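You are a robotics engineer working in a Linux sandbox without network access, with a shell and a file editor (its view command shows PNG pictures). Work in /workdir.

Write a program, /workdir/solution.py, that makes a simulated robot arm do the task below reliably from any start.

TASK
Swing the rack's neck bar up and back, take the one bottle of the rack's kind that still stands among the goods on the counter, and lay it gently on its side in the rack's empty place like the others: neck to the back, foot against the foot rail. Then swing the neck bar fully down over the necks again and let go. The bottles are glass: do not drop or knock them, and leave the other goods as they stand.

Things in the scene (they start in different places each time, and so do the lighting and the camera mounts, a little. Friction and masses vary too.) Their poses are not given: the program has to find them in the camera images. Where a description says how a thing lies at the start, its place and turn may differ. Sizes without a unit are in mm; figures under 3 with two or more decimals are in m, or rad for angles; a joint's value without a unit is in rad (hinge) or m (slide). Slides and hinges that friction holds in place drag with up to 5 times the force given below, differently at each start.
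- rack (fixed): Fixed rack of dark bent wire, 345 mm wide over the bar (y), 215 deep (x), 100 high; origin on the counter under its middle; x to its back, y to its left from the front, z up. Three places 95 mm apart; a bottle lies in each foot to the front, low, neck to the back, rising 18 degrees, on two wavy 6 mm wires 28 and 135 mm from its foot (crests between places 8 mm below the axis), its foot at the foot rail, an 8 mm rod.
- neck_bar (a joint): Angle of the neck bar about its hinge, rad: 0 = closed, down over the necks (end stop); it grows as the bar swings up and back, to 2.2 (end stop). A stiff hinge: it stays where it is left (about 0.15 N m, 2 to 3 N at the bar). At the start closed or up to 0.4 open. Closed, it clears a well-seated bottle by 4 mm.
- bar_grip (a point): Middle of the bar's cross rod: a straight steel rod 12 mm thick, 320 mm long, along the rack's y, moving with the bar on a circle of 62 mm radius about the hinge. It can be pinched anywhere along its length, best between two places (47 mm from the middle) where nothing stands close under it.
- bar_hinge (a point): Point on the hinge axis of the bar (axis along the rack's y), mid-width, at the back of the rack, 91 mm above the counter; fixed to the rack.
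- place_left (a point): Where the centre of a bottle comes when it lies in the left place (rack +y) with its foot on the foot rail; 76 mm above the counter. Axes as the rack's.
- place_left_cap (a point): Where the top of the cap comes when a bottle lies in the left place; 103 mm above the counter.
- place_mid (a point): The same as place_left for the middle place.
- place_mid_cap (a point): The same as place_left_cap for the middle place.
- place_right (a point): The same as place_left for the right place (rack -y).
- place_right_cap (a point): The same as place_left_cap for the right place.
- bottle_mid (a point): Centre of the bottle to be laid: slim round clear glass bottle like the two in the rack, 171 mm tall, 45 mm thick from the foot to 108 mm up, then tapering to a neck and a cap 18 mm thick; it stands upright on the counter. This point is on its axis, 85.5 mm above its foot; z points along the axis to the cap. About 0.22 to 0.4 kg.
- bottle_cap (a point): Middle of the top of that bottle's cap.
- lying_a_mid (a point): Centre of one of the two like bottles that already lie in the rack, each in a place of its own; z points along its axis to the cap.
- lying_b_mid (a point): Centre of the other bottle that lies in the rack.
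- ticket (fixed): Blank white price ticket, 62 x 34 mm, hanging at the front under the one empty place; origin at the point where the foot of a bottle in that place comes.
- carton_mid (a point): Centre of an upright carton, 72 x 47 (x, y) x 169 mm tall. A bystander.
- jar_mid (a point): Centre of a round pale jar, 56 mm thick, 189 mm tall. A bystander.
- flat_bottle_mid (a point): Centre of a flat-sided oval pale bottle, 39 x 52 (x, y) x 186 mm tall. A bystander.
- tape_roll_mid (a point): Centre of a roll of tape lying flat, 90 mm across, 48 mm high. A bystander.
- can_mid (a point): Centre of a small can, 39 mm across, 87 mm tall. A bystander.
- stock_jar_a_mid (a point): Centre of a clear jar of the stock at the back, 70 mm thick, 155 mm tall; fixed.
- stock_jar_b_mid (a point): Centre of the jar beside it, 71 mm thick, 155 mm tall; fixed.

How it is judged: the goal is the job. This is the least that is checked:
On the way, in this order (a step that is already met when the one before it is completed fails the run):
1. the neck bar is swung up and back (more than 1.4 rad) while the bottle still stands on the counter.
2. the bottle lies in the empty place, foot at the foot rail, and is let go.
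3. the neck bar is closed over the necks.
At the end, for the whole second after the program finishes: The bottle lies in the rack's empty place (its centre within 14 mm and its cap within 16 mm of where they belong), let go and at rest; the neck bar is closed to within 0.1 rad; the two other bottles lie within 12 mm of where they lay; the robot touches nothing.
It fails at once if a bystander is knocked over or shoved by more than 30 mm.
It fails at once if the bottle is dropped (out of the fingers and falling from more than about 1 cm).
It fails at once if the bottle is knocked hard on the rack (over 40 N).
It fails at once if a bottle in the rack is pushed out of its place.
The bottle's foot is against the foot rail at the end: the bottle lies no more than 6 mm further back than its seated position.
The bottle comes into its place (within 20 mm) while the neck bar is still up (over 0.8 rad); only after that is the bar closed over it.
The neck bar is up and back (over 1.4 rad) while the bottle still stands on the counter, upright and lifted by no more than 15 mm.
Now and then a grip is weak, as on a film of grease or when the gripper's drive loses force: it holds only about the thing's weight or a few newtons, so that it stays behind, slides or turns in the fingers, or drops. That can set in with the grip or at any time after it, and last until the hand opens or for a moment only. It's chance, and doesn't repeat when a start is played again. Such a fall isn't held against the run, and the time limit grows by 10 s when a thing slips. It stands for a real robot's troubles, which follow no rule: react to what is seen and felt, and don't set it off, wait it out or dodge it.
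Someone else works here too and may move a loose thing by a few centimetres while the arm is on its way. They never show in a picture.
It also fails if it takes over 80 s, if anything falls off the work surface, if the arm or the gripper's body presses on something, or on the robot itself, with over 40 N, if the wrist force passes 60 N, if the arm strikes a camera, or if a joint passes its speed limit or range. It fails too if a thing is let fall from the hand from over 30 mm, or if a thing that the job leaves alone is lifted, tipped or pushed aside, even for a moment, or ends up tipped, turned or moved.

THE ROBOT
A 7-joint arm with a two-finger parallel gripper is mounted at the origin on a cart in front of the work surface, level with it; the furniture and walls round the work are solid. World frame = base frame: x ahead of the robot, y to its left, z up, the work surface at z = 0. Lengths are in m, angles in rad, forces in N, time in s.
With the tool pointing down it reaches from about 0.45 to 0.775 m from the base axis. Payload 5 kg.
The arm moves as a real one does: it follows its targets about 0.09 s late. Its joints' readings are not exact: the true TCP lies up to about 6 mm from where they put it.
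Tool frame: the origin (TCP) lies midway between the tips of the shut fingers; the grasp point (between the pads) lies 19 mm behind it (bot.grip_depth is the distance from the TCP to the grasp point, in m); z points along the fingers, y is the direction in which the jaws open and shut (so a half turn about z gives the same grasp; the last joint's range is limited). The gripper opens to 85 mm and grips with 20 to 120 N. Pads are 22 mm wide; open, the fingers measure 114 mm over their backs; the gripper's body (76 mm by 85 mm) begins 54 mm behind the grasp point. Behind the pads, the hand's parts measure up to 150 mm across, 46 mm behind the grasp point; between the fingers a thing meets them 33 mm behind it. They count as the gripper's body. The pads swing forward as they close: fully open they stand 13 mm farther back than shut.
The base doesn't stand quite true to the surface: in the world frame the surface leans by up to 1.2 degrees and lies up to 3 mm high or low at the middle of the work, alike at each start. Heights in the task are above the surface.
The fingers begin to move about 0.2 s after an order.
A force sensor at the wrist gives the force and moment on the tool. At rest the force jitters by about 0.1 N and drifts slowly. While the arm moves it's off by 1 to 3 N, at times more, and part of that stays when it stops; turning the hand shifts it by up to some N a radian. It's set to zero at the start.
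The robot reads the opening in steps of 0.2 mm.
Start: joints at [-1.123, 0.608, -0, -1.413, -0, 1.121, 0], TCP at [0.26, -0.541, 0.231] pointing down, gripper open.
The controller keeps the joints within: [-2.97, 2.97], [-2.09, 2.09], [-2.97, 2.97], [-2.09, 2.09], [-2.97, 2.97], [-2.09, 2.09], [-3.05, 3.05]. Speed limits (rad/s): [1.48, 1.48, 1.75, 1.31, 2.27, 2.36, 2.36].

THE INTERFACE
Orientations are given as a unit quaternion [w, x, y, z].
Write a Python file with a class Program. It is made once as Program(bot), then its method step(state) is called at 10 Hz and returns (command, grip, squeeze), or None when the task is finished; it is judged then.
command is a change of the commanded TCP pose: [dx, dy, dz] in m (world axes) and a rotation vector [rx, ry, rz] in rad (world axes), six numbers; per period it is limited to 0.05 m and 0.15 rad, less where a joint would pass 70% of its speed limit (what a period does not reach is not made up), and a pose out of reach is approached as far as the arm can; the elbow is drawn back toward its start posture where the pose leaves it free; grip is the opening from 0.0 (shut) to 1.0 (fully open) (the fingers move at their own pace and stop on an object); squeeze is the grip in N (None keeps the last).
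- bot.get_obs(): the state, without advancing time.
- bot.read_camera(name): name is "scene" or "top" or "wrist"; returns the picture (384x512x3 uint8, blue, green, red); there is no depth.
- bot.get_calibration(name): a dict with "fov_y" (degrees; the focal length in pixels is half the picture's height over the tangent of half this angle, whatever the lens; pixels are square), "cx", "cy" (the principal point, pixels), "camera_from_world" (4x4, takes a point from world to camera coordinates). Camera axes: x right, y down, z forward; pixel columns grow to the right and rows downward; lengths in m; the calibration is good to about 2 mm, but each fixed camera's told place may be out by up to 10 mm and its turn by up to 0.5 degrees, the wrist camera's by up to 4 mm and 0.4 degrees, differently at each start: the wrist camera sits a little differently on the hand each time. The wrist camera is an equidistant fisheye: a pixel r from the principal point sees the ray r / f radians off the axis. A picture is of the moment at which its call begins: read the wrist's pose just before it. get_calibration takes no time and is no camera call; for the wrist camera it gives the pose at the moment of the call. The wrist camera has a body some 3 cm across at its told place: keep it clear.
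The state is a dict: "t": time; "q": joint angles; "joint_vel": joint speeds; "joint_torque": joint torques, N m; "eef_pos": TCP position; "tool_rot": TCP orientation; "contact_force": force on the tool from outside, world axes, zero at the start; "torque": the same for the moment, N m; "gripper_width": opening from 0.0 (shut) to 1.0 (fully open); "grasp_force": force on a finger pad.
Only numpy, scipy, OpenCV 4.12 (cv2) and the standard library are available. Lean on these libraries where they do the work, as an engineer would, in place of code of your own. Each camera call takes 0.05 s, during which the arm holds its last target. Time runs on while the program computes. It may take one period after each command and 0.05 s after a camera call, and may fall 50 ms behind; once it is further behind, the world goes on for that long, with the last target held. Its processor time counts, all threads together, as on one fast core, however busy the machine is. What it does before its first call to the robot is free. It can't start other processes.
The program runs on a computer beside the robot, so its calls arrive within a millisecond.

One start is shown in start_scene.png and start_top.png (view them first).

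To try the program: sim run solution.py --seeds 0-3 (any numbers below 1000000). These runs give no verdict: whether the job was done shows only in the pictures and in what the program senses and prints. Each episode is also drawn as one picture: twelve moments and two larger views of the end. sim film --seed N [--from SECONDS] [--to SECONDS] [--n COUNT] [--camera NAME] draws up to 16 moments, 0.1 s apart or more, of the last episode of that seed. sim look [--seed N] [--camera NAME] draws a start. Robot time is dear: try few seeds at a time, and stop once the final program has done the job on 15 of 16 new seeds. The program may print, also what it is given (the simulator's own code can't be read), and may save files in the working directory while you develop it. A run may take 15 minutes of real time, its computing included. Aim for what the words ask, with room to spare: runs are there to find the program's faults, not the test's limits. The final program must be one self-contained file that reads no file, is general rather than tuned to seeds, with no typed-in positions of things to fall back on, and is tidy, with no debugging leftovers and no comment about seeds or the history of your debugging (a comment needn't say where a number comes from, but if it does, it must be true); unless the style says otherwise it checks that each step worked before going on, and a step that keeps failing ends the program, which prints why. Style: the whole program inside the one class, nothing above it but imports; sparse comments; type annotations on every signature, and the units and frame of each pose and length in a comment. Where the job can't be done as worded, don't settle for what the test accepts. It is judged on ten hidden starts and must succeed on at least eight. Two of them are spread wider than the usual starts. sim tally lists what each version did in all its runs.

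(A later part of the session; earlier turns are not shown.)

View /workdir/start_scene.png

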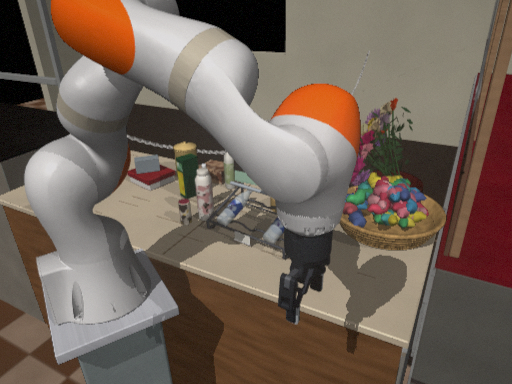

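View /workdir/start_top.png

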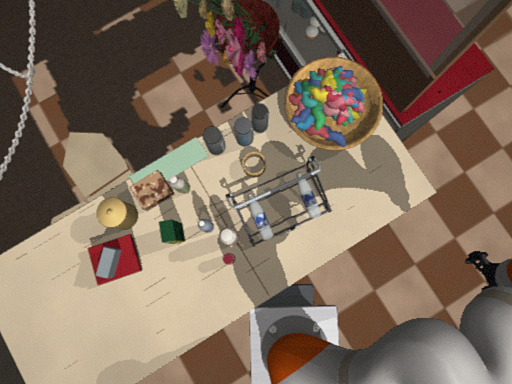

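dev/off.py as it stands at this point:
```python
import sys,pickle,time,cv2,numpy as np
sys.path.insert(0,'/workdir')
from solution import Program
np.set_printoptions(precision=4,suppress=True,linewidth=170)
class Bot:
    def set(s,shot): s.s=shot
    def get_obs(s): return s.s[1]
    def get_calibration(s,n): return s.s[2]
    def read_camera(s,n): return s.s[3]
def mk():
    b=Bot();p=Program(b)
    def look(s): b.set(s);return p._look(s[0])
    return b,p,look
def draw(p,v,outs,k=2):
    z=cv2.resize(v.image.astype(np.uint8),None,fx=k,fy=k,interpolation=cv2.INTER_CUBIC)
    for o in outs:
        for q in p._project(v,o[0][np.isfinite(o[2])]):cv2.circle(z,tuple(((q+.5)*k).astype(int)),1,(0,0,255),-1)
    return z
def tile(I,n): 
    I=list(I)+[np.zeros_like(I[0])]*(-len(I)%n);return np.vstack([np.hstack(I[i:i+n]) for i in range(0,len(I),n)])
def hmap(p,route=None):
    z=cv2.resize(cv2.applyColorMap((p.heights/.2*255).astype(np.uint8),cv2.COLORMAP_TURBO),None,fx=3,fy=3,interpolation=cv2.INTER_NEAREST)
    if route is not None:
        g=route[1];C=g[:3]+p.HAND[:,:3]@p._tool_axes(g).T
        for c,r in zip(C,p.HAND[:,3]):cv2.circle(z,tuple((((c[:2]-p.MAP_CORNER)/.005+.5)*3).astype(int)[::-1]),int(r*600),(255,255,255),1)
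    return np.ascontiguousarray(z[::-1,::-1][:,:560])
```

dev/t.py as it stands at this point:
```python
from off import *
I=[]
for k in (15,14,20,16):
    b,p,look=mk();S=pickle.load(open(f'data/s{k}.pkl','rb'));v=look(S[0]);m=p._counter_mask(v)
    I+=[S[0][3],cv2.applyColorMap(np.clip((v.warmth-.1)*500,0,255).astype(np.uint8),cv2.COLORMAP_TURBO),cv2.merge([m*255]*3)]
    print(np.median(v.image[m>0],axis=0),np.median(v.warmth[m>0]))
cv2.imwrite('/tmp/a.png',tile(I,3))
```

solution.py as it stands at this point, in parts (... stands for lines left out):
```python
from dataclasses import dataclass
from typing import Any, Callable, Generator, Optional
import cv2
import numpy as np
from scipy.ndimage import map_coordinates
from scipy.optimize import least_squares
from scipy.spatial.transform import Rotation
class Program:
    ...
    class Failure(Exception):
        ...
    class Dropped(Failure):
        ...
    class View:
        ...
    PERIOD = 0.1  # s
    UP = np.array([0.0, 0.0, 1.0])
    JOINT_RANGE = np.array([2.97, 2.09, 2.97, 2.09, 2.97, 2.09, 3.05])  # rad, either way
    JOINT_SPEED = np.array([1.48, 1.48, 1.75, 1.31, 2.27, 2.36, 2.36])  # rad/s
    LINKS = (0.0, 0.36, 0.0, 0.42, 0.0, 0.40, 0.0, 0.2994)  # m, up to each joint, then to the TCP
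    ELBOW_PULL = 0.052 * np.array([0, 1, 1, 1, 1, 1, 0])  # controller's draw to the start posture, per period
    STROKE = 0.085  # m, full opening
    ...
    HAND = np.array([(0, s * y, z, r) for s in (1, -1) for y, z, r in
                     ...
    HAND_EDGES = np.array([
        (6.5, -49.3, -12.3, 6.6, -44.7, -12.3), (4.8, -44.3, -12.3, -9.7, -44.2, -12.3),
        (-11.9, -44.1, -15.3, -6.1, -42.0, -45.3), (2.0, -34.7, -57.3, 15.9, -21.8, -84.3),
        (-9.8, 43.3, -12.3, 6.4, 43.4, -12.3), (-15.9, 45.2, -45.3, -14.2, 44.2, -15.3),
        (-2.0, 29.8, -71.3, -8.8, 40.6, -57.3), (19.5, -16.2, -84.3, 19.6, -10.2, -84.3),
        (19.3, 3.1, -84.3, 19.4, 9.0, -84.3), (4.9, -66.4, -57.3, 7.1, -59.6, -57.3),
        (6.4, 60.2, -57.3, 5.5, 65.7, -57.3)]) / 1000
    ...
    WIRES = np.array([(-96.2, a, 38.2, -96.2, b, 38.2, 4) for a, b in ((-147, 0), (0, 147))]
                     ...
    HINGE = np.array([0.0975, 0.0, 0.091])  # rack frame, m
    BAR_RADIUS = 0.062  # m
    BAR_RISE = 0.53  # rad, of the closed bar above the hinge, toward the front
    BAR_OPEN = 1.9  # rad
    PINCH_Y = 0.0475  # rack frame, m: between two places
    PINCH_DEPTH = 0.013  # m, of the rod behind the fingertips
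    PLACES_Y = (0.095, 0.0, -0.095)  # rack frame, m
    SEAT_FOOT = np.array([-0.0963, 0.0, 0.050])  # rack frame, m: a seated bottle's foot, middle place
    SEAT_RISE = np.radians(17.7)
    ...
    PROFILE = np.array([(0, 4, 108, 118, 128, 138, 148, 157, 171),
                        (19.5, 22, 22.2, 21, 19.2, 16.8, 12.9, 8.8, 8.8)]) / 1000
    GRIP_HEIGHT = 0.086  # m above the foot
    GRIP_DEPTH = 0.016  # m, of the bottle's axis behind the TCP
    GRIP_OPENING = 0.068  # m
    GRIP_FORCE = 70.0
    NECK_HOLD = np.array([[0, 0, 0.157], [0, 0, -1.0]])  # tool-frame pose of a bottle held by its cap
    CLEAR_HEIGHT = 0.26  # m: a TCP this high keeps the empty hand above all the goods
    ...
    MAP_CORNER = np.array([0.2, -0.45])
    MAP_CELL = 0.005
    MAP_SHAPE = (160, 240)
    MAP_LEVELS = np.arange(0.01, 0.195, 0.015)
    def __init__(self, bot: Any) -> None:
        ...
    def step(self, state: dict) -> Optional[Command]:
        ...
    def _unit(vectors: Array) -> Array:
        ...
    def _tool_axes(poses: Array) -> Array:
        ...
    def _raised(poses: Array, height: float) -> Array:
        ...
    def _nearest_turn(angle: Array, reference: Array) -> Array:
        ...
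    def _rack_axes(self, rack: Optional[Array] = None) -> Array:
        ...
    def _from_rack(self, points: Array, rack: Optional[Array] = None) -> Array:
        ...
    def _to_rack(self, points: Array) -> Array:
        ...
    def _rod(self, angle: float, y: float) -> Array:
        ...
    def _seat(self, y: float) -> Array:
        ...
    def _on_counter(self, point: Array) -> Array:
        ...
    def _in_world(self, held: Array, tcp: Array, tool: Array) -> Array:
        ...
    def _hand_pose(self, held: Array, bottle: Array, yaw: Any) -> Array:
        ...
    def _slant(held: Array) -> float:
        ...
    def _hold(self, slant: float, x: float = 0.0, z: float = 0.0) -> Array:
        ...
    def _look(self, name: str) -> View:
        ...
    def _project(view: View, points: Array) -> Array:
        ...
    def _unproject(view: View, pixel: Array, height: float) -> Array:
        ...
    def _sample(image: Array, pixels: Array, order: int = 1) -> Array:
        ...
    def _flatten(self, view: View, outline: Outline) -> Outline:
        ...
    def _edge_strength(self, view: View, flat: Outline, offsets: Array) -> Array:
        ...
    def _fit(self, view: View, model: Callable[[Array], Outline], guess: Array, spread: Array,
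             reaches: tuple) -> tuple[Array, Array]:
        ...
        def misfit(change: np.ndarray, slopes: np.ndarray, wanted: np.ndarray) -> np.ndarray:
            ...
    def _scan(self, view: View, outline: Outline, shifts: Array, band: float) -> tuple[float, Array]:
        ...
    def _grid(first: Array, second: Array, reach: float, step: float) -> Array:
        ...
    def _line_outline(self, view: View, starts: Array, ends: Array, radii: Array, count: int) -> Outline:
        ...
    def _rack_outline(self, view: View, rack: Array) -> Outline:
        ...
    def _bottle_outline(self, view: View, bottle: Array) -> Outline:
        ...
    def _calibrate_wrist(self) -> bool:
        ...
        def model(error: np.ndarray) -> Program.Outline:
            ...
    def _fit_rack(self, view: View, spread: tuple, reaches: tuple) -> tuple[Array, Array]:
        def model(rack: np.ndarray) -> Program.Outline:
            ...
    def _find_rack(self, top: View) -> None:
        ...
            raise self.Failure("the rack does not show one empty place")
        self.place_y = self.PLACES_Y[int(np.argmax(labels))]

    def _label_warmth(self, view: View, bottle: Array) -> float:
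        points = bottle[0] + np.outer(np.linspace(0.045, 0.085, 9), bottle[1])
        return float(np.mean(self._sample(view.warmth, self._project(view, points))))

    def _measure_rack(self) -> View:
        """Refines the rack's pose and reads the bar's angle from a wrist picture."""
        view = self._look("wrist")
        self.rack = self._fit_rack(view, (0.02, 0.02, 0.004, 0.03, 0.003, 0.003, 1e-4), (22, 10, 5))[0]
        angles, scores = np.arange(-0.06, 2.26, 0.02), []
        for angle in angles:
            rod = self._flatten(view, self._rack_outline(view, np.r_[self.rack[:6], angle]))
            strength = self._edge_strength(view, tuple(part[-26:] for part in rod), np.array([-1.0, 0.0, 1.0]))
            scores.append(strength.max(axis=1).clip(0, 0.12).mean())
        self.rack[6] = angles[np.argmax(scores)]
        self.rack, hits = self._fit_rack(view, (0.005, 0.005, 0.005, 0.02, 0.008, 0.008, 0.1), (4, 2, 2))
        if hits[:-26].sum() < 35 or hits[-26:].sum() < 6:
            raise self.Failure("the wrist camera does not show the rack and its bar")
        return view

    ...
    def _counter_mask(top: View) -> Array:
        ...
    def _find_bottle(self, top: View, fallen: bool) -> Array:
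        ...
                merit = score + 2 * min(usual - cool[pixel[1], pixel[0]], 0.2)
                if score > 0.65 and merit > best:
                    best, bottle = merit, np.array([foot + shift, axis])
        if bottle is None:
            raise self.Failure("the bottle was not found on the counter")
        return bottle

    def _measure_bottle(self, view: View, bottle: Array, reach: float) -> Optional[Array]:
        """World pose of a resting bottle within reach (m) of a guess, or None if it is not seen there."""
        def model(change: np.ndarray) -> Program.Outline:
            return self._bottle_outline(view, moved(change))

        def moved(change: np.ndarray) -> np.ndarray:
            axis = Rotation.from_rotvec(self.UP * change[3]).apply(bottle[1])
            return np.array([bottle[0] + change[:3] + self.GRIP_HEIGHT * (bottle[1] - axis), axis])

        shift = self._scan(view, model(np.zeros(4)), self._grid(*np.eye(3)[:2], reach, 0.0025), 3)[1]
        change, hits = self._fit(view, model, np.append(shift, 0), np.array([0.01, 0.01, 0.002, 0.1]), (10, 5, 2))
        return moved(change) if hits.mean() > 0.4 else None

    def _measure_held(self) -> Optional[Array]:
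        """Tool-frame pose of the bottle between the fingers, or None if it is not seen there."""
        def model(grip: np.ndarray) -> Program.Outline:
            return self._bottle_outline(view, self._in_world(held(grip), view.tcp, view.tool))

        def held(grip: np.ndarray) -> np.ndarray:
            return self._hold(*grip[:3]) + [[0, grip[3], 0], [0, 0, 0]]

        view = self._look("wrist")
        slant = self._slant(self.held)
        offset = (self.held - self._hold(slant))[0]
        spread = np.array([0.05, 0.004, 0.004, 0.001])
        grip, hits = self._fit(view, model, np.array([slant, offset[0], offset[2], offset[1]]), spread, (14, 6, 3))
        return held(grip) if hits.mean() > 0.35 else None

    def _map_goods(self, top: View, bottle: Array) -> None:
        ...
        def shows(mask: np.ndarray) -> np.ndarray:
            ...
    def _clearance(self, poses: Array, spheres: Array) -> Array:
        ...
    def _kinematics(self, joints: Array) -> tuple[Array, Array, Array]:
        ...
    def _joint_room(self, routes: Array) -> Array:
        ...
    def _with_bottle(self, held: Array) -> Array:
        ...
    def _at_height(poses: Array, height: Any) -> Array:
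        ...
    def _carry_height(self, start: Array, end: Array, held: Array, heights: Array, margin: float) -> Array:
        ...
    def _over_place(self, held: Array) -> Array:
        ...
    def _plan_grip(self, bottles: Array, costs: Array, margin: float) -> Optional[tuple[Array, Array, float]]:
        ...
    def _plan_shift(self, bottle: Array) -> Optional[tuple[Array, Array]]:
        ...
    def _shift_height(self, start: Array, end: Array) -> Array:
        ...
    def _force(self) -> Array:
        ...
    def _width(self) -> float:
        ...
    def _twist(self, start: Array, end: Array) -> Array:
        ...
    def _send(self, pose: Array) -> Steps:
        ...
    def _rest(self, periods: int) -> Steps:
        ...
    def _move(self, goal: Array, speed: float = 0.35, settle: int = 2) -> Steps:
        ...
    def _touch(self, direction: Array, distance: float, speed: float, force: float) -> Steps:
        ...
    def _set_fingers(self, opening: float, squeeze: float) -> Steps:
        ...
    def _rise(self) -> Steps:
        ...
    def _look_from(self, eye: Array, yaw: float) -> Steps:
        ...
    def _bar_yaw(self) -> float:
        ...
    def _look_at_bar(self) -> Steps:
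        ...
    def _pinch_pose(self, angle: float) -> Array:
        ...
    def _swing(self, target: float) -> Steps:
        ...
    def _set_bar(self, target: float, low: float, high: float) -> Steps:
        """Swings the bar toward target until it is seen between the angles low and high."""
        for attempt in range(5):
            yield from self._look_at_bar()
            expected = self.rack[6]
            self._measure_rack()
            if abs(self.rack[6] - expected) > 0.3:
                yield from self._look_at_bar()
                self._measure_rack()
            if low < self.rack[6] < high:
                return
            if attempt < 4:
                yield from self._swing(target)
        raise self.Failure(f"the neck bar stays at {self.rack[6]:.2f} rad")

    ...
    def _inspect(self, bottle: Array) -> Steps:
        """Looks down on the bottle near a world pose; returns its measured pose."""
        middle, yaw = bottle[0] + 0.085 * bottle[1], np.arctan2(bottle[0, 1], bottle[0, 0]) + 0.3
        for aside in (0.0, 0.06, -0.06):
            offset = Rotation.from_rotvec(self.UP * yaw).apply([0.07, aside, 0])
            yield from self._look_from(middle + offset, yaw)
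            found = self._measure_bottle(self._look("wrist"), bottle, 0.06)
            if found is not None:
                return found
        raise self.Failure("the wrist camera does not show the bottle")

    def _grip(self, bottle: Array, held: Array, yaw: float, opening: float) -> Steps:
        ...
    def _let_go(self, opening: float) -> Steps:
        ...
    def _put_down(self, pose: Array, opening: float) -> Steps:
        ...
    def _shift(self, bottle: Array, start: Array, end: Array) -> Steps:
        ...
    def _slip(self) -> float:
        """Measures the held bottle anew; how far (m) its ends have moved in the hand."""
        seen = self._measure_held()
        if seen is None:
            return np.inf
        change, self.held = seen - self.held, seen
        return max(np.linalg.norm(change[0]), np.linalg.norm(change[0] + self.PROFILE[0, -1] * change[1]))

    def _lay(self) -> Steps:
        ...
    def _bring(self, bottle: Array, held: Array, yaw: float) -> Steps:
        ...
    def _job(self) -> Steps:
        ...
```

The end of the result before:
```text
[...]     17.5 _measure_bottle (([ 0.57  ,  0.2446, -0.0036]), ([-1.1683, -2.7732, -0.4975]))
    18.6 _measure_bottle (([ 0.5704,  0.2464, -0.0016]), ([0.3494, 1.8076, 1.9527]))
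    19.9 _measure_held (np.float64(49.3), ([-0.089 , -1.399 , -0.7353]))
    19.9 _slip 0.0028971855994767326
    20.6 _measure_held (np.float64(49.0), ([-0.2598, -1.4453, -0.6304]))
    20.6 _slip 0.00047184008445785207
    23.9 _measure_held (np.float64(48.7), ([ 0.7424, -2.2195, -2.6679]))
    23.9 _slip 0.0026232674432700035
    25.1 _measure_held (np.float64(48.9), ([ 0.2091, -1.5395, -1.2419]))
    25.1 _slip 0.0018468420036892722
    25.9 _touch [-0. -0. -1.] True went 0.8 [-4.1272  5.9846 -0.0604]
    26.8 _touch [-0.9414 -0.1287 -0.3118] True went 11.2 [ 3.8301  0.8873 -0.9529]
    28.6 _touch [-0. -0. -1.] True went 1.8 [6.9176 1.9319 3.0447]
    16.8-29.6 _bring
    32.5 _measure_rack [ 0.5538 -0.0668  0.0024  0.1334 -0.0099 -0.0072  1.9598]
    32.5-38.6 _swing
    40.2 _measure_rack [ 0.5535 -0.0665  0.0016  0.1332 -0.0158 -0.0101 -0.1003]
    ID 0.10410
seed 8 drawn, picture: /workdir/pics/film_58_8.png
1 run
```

View /workdir/pics/film_58_8.png

```bash
cd /workdir/dev; cat > show.py <<'E'
from off import *
def views(k):
    log,shots,calls=pickle.load(open(f'data/r{k}.pkl','rb'));I=[]
    for n,i,pre,a,r,rack in calls:
        b,p,look=mk();p.camera_shift=pre['cs'];p.camera_roll=pre['cr'];p.rack=rack
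        if n not in('_measure_rack','_measure_bottle','_measure_held'):continue
        v=look(shots[i]);o=[]
        if n=='_measure_rack':o=[p._rack_outline(v,rack)]
        elif r is not None:o=[p._bottle_outline(v,r if n=='_measure_bottle' else p._in_world(r,v.tcp,v.tool))]
        z=draw(p,v,o);cv2.putText(z,'%.1f %s'%(shots[i][1]['t'],n),(10,40),0,1.3,(0,0,255),2);I.append(cv2.resize(z,None,fx=.5,fy=.5,interpolation=cv2.INTER_AREA))
    return I
if __name__=='__main__':
    k=sys.argv[1];cv2.imwrite('/tmp/a.png',tile(views(k),4))
    log=pickle.load(open(f'data/r{k}.pkl','rb'))[0]
    for w in sys.argv[2:]:
        a,b=map(float,w.split('-'))
        for st,pose,op,tag in log:
            if a<=st['t']<=b:print('%.1f'%st['t'],(pose[:3]*1e3).round(1),((st['eef_pos']-pose[:3])*1e3).round(1),st['contact_force'].round(1),'w%.1f g%.0f'%(st['gripper_width']*85,st['grasp_force']),tag.split('/')[-1])
E
python3 show.py 8 5.2-9.6 18.9-20.6 25.3-29.8 35.8-38.8
```

View /tmp/a.png

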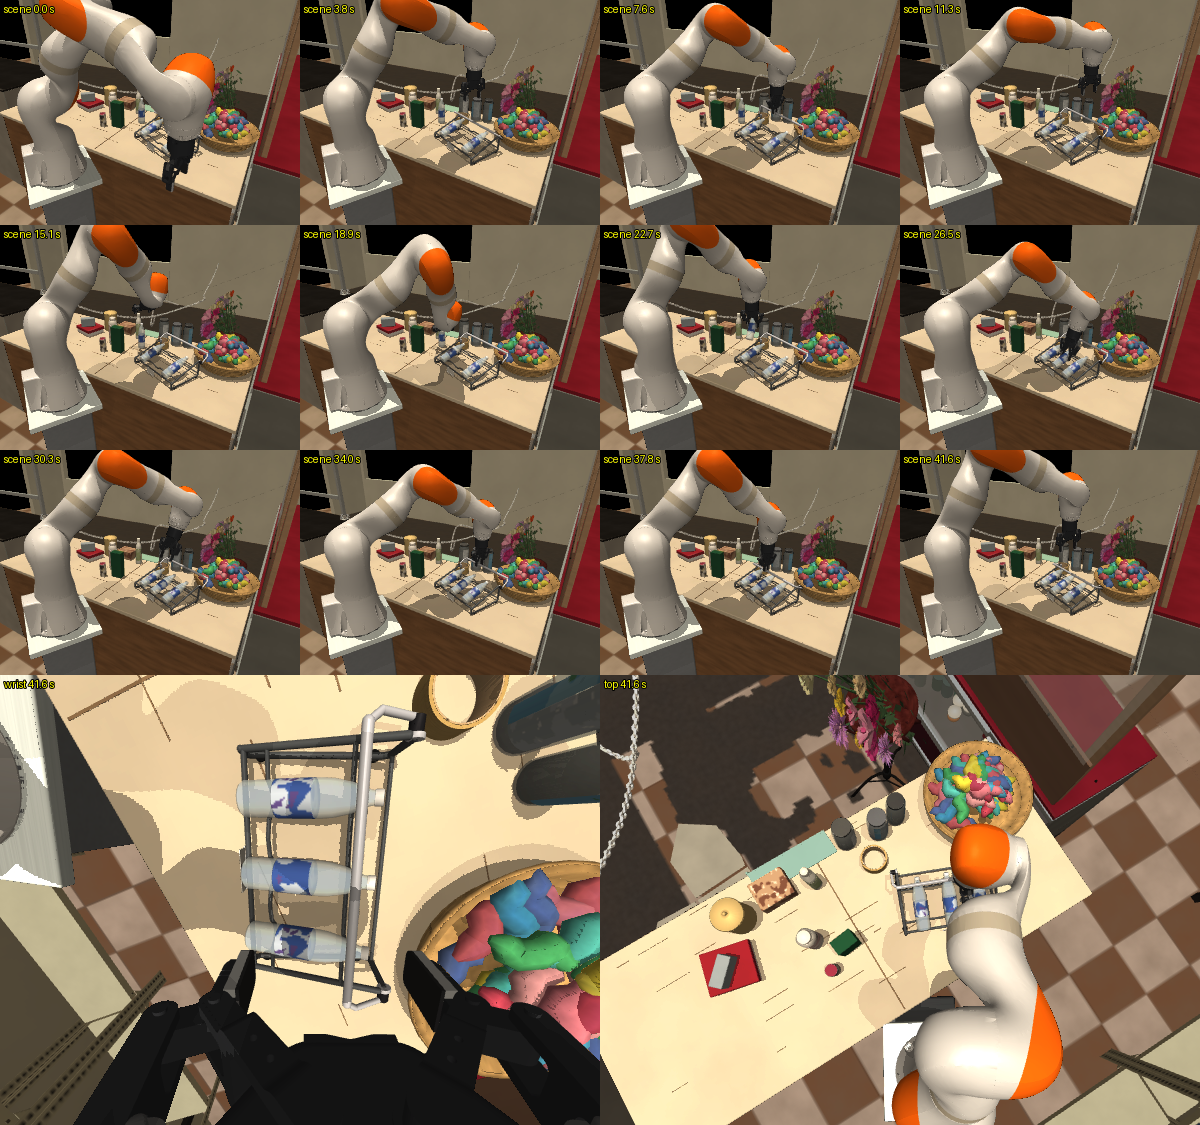

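```text
5.2 [593.2 -12.9 117.9] [-0.2  0.   2.1] [ 0.8  1.  -1.2] w35.9 g0 _move
5.3 [593.2 -12.9 117.9] [-0.1  0.   0.1] [ 1.   1.2 -0.4] w35.9 g0 _move
5.4 [593.2 -12.9 117.9] [-0.  0. -0.] [1.2 1.  0.2] w35.9 g0 _set_fingers
5.5 [593.2 -12.9 117.9] [-0.  0. -0.] [0.9 1.1 0.1] w35.9 g0 _set_fingers
5.6 [593.2 -12.9 117.9] [-0.  0. -0.] [ 1.1  1.  -0. ] w35.9 g0 _set_fingers
5.7 [593.2 -12.9 117.9] [-0.  0. -0.] [ 1.   0.9 -0. ] w22.9 g0 _set_fingers
5.8 [593.2 -12.9 117.9] [0.2 0.  0.1] [2.9 1.2 0.8] w10.6 g43 _set_fingers
5.9 [594.  -12.8 118.9] [-0.6 -0.1 -0.9] [3.1 1.4 0. ] w10.6 g43 _swing
6.0 [595.7 -12.6 120.7] [-2.2 -0.3 -2.6] [ 2.   0.6 -9.4] w10.6 g42 _swing
6.1 [598.2 -12.2 123.3] [-4.1 -0.6 -4.4] [  0.7   0.1 -11.9] w10.6 g42 _swing
6.2 [601.4 -11.7 126.2] [-5.8 -0.8 -5.4] [ -3.    0.1 -14.4] w10.6 g41 _swing
6.3 [604.7 -11.3 129. ] [-6.9 -0.9 -5.7] [-8.8  0.4 -9.2] w10.6 g42 _swing
6.4 [608.  -10.8 131.7] [-7.5 -1.  -5.5] [-16.5  -1.   -1.8] w10.6 g42 _swing
6.5 [611.5 -10.3 134.3] [-7.9 -1.1 -5.3] [-19.6  -1.4   4. ] w10.6 g42 _swing
6.6 [615.1  -9.8 136.8] [-8.2 -1.1 -5. ] [-22.1  -1.    8.9] w10.6 g43 _swing
6.7 [618.8  -9.3 139. ] [-8.4 -1.1 -4.6] [-22.9  -1.   11.5] w10.6 g42 _swing
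6.8 [622.8  -8.7 141. ] [-8.6 -1.2 -4. ] [-21.4  -1.   11.8] w10.6 g42 _swing
6.9 [626.9  -8.2 142.7] [-8.8 -1.2 -3.4] [-20.5  -0.6  12.7] w10.6 g42 _swing
7.0 [631.2  -7.6 144.1] [-8.9 -1.2 -2.8] [-19.6  -0.   14.7] w10.6 g42 _swing
7.1 [635.5  -7.  145.2] [-9.  -1.2 -2.2] [-17.4  -0.1  15.3] w10.6 g41 _swing
7.2 [640.   -6.4 145.9] [-9.  -1.2 -1.6] [-17.   -0.1  16.1] w10.6 g41 _swing
7.3 [644.6  -5.8 146.3] [-9.  -1.2 -0.9] [-15.4   0.4  16.5] w10.6 g40 _swing
7.4 [649.2  -5.1 146.4] [-9.  -1.2 -0.2] [-15.1  -0.3  16.9] w10.6 g40 _swing
7.5 [653.8  -4.5 146.1] [-8.9 -1.2  0.4] [-12.6   0.4  17.8] w10.6 g40 _swing
7.6 [658.4  -3.9 145.5] [-8.8 -1.2  1.1] [-11.5   1.   17.3] w10.6 g39 _swing
7.7 [662.9  -3.3 144.4] [-8.6 -1.2  1.9] [-10.1   0.9  13.1] w10.4 g39 _swing
7.8 [667.3  -2.7 143. ] [-8.6 -1.2  2.5] [-9.2  0.5 13.4] w10.4 g39 _swing
7.9 [671.7  -2.1 141.2] [-8.3 -1.1  3.1] [-8.1  0.4 13.3] w10.4 g39 _swing
8.0 [675.8  -1.6 139. ] [-8.1 -1.1  3.8] [-10.    0.1   9.3] w10.4 g39 _swing
8.1 [679.8  -1.1 136.5] [-7.8 -1.1  4.3] [-9.   0.6 11. ] w10.4 g39 _swing
8.2 [683.6  -0.6 133.7] [-7.4 -1.   4.9] [-7.8 -0.3 11.2] w10.4 g39 _swing
8.3 [686.6  -0.2 131.3] [-6.4 -0.9  4.8] [-6.5  0.3 12.1] w10.4 g39 _swing
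8.4 [688.7   0.1 129.3] [-4.9 -0.7  4.1] [-7.2  0.1 11.2] w10.4 g39 _swing
8.5 [690.2   0.3 127.8] [-3.7 -0.5  3.3] [-6.3  0.4 10.2] w10.4 g39 _swing
8.6 [691.4   0.4 126.6] [-2.9 -0.4  2.6] [-7.5  0.1 10.8] w10.4 g39 _swing
8.7 [692.2   0.5 125.7] [-2.3 -0.3  2. ] [-7.3  0.1  9.9] w10.4 g39 _swing
8.8 [692.5   0.5 125.4] [-1.5 -0.2  1.2] [-7.3  0.5  9.9] w10.4 g39 _swing
8.9 [692.5   0.5 125.4] [-0.9 -0.2  0.4] [-7.6  0.3  9.6] w10.4 g39 _set_fingers
9.0 [692.5   0.5 125.4] [-0.6 -0.1  0.1] [-7.9  0.2  9.7] w10.4 g39 _set_fingers
9.1 [692.5   0.5 125.4] [-0.6 -0.1  0.1] [-8.   0.3  9.7] w10.4 g39 _set_fingers
9.2 [692.5   0.5 125.4] [-0. -0.  0.] [ 1.1  1.3 -0.1] w23.7 g0 _set_fingers
9.3 [692.5   0.5 125.4] [0. 0. 0.] [ 0.8  1.2 -0.3] w33.9 g0 _set_fingers
9.4 [692.5   0.5 133.4] [ 0. -0. -8.] [1.1 1.4 0.1] w34.1 g0 _move
9.5 [692.5   0.5 149.4] [ -0.2   0.  -21.6] [ 0.4  2.  -1.3] w34.1 g0 _move
18.9 [574.  257.   87.7] [-0.1 -0.7 14.1] [1.2 0.7 0.3] w67.9 g0 _move
19.0 [574.1 257.4  79.7] [-0.1 -0.7 14.1] [0.9 0.6 0.8] w67.9 g0 _move
19.1 [574.1 257.7  73.7] [-0.1 -0.6 12.2] [0.4 0.3 1. ] w67.9 g0 _move
19.2 [574.1 257.7  73.7] [-0.1 -0.2  4.8] [ 0.6  0.6 -0.3] w67.9 g0 _move
19.3 [574.1 257.7  73.7] [-0.1 -0.1  0.5] [ 1.1  0.7 -0.3] w67.9 g0 _move
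19.4 [574.1 257.7  73.7] [-0. -0. -0.] [1.3 0.8 0.5] w67.9 g0 _set_fingers
19.5 [574.1 257.7  73.7] [-0.  0. -0.] [1.  0.7 0.5] w67.9 g0 _set_fingers
19.6 [574.1 257.7  73.7] [-0.  0. -0.] [1.  0.7 0.4] w67.9 g0 _set_fingers
19.7 [574.1 257.7  73.7] [-0.  0. -0.] [1.1 1.1 0.4] w55.1 g0 _set_fingers
19.8 [574.1 257.7  73.7] [0.1 0.1 0.2] [ 2.1 -2.1 11.7] w41.6 g70 _set_fingers
19.9 [574.1 257.7  77.7] [ 0.2  0.1 -3.7] [ 0.2 -2.2  8.2] w41.6 g70 _move
20.1 [574.1 257.7  83.7] [-0.  -0.1 -8.8] [ 0.4  1.1 -3.8] w41.4 g71 _move
20.1 [574.1 257.7  85.7] [-0.1 -0.1 -6.6] [ 0.9  0.7 -3.3] w41.4 g71 _move
20.2 [574.1 257.7  85.7] [ 0.  -0.1 -2. ] [ 1.6  0.5 -2.3] w41.4 g71 _move
20.4 [574.1 257.7  85.7] [ 0.  -0.1 -0.3] [ 1.   0.3 -2.6] w41.4 g71 _move
20.4 [574.1 257.7  85.7] [-0.  -0.1 -0.1] [ 0.8  0.3 -2.9] w41.4 g71 _move
20.6 [574.1 257.7  90.7] [-0.  -0.1 -5.1] [ 0.9  0.1 -2.9] w41.4 g71 _move
25.3 [539.1 -69.7  80.8] [-0.4 -0.4 11.3] [ 1.4  0.6 -2.1] w41.4 g71 _move
25.4 [539.4 -69.4  73.5] [-0.5 -0.5 13.1] [ 1.2  0.2 -2.6] w41.4 g71 _move
25.5 [539.5 -69.4  71.8] [-0.3 -0.3  7.2] [ 1.7  1.1 -3.6] w41.4 g71 _move
25.6 [539.5 -69.4  71.8] [-0.2 -0.   1.6] [ 1.1  0.4 -4.3] w41.4 g71 _move
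25.7 [539.5 -69.4  71.8] [-0.1  0.   0. ] [ 0.2  1.2 -2. ] w41.4 g71 _move
25.8 [539.5 -69.4  71.8] [-0.1  0.1 -0.1] [-0.2  1.3 -1.9] w41.4 g71 _move
25.9 [539.5 -69.4  71. ] [-0.1  0.1  0.7] [-0.9  1.4 -1.7] w41.4 g71 _touch
26.0 [539.5 -69.4  70.2] [-0.1  0.1  1.3] [-1.   2.5  0.1] w41.4 g71 _touch
26.1 [539.5 -69.4  71. ] [-0.2  0.3 -0.2] [-3.2  5.5  3.8] w41.4 g72 _touch
26.2 [539.5 -69.4  71.5] [-0.4  0.5 -0.9] [-4.1  6.  -0.1] w41.4 g72 _move
26.3 [539.5 -69.4  72.3] [-0.3  0.3 -1.3] [-2.4  3.4 -1.2] w41.4 g71 _move
26.4 [539.5 -69.4  72.5] [-0.2  0.2 -0.9] [-0.1  1.6 -2.3] w41.4 g71 _move
26.5 [539.5 -69.4  72.5] [-0.   0.  -0.3] [ 1.3  0.6 -2.8] w41.4 g71 _move
26.6 [539.5 -69.4  72.5] [-0.   0.  -0.1] [ 1.4  0.4 -3.3] w41.4 g71 _move
26.7 [539.5 -69.4  72.5] [-0.   0.  -0.1] [ 0.8  0.2 -3.3] w41.4 g71 _move
26.8 [538.7 -69.5  72.3] [0.7 0.1 0.2] [ 1.   0.3 -3.1] w41.4 g71 _touch
26.9 [538.  -69.6  72. ] [1.3 0.2 0.3] [ 1.   0.6 -2.9] w41.4 g71 _touch
27.0 [537.2 -69.7  71.8] [1.3 0.2 0.3] [ 0.9  0.5 -3. ] w41.4 g71 _touch
27.1 [536.5 -69.8  71.5] [1.3 0.2 0.3] [ 0.7 -0.1 -2.7] w41.4 g71 _touch
27.2 [535.7 -69.9  71.3] [1.3 0.2 0.3] [ 0.9  0.3 -3. ] w41.4 g71 _touch
27.3 [535. -70.  71.] [1.3 0.2 0.3] [ 1.3  0.6 -3.5] w41.4 g71 _touch
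27.4 [534.2 -70.1  70.8] [1.3 0.2 0.3] [ 1.2  0.2 -2.8] w41.4 g71 _touch
27.5 [533.4 -70.2  70.5] [1.3 0.2 0.3] [ 1.3  0.4 -3. ] w41.4 g71 _touch
27.6 [532.7 -70.3  70.3] [1.3 0.2 0.3] [ 1.1  0.  -3.1] w41.4 g71 _touch
27.7 [531.9 -70.4  70. ] [1.3 0.2 0.3] [ 1.   0.3 -3. ] w41.4 g71 _touch
27.8 [531.2 -70.5  69.8] [1.3 0.2 0.3] [ 1.2  0.5 -2.9] w41.4 g71 _touch
27.9 [530.4 -70.6  69.5] [1.3 0.2 0.3] [ 1.1  0.3 -2.9] w41.4 g71 _touch
28.0 [529.7 -70.7  69.3] [1.3 0.2 0.3] [ 1.   0.2 -2.8] w41.4 g71 _touch
28.1 [528.9 -70.8  69. ] [1.3 0.2 0.3] [ 0.9 -0.1 -2.8] w41.4 g71 _touch
28.2 [528.2 -70.9  68.8] [1.3 0.2 0.3] [ 0.9 -0.2 -3.1] w41.4 g71 _touch
28.3 [528.9 -70.8  69. ] [-0.  -0.  -0.1] [ 5.2  0.8 -0.4] w41.4 g71 _touch
28.4 [528.9 -70.8  69. ] [-0.1 -0.  -0.1] [ 3.8  0.9 -1. ] w41.4 g71 _lay
28.5 [528.9 -70.8  69. ] [ 0.   0.  -0.1] [ 1.6  0.2 -2.6] w41.4 g71 _lay
28.6 [528.9 -70.8  68.4] [0.  0.  0.5] [ 1.5 -0.1 -2.5] w41.4 g71 _touch
28.7 [528.9 -70.8  67.8] [0.1 0.  0.9] [ 2.4  0.2 -2.2] w41.4 g71 _touch
28.8 [528.9 -70.8  67.2] [0.2 0.  1. ] [ 3.9  0.4 -1. ] w41.4 g71 _touch
28.9 [528.9 -70.8  66.6] [0.4 0.  1.1] [ 5.8  0.6 -0. ] w41.4 g72 _touch
29.0 [528.9 -70.8  67.2] [ 0.5  0.1 -0.1] [7.8 1.7 3.4] w41.4 g72 _touch
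29.1 [528.9 -70.8  67.2] [ 0.5  0.1 -0.2] [6.9 1.9 3. ] w41.4 g72 _set_fingers
29.2 [528.9 -70.8  67.2] [0.5 0.1 0. ] [5.7 1.7 1. ] w41.4 g72 _set_fingers
29.3 [528.9 -70.8  67.2] [0.5 0.1 0.1] [6.3 1.4 0.7] w41.4 g72 _set_fingers
29.4 [528.9 -70.8  67.2] [0. 0. 0.] [ 1.  -0.2 -0.5] w54.7 g0 _set_fingers
29.5 [528.9 -70.8  67.2] [0. 0. 0.] [ 0.9 -0.1 -0.3] w62.0 g0 _set_fingers
29.6 [528.9 -70.8  75.2] [-0.  0. -8.] [ 1.  -0.  -0.5] w62.0 g0 _move
29.7 [528.9 -70.8  91.2] [ -0.2  -0.  -21.5] [ 1.2  0.3 -0.9] w62.0 g0 _move
29.8 [528.9 -70.8 115.2] [ -0.2   0.  -35.7] [ 0.9 -0.7 -1.4] w62.0 g0 _move
35.9 [639.7  -6.2 147.1] [10.6  1.4  0.7] [18.8  4.1 17.9] w10.4 g40 _swing
36.0 [635.1  -6.8 147.1] [10.3  1.4  1. ] [16.9  3.7 18.8] w10.4 g41 _swing
36.0 [630.4  -7.5 146.6] [10.2  1.4  1.8] [15.   3.3 12.2] w10.4 g40 _swing
36.1 [625.9  -8.1 145.7] [10.   1.3  2.5] [14.1  2.9 10. ] w10.4 g40 _swing
36.2 [621.4  -8.7 144.4] [9.7 1.3 3. ] [13.7  3.  10.8] w10.4 g40 _swing
36.4 [617.   -9.3 143. ] [9.5 1.3 3.4] [12.8  4.  14.4] w10.4 g40 _swing
36.5 [612.7  -9.9 141.1] [9.2 1.2 4. ] [11.   3.3 11.4] w10.4 g40 _swing
36.5 [608.6 -10.5 138.9] [8.9 1.2 4.5] [10.1  2.8 12.2] w10.4 g40 _swing
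36.6 [604.6 -11.  136.4] [8.6 1.2 4.9] [10.   2.8 13.9] w10.4 g40 _swing
36.8 [600.8 -11.5 133.6] [8.2 1.1 5.5] [ 9.7  3.  12.2] w10.4 g40 _swing
36.9 [597.2 -12.  130.5] [7.8 1.1 6. ] [ 9.4  3.2 11.3] w10.4 g40 _swing
37.0 [593.9 -12.5 127.2] [7.4 1.  6.5] [11.5  2.8  9.1] w10.4 g39 _swing
37.0 [591.2 -12.9 124. ] [6.6 0.9 6.4] [10.1  2.9 10.6] w10.4 g39 _swing
37.1 [589.2 -13.2 121.5] [5.3 0.7 5.6] [ 9.2  2.8 10.6] w10.4 g39 _swing
37.2 [587.9 -13.4 119.6] [4.1 0.6 4.6] [8.7 3.1 9.1] w10.4 g39 _swing
37.4 [586.9 -13.5 118.1] [3.3 0.5 3.7] [ 8.1  3.9 10.7] w10.4 g39 _swing
37.5 [586.2 -13.6 117. ] [2.8 0.4 3. ] [ 9.5  3.5 10.1] w10.4 g39 _swing
37.5 [585.7 -13.7 116.2] [2.4 0.4 2.4] [9.6 3.9 9.7] w10.4 g39 _swing
37.6 [585.3 -13.7 115.5] [2.1 0.3 2.1] [9.4 3.8 9.5] w10.4 g39 _swing
37.8 [584.9 -13.8 114.8] [2.1 0.3 2. ] [ 9.4  4.2 10. ] w10.4 g39 _swing
37.9 [584.5 -13.9 114. ] [2.  0.3 2. ] [ 9.   3.8 10.2] w10.4 g39 _swing
38.0 [584.1 -13.9 113.3] [2.  0.3 2. ] [9.8 4.1 9.5] w10.4 g39 _swing
38.0 [583.8 -14.  112.6] [2.  0.3 2. ] [10.4  4.3  9.5] w10.4 g39 _swing
38.1 [583.8 -14.  112.6] [1.9 0.3 1.6] [ 9.4  4.7 26.5] w10.4 g41 _set_fingers
38.2 [583.8 -14.  112.6] [1.9 0.3 1.5] [ 8.1  5.1 33.3] w10.4 g42 _set_fingers
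38.4 [583.8 -14.  112.6] [1.9 0.3 1.5] [ 8.3  5.  33.3] w10.4 g42 _set_fingers
38.5 [583.8 -14.  112.6] [0.1 0.  0.2] [ 0.7  1.  -0.3] w23.7 g0 _set_fingers
38.5 [583.8 -14.  112.6] [0. 0. 0.] [ 0.9  1.  -0.2] w33.9 g0 _set_fingers
38.6 [583.8 -14.  120.6] [ 0.  0. -8.] [ 1.3  1.  -0.2] w34.1 g0 _move
38.8 [583.8 -14.  136.6] [ -0.2   0.  -21.5] [ 1.   1.4 -1.4] w34.1 g0 _move
```

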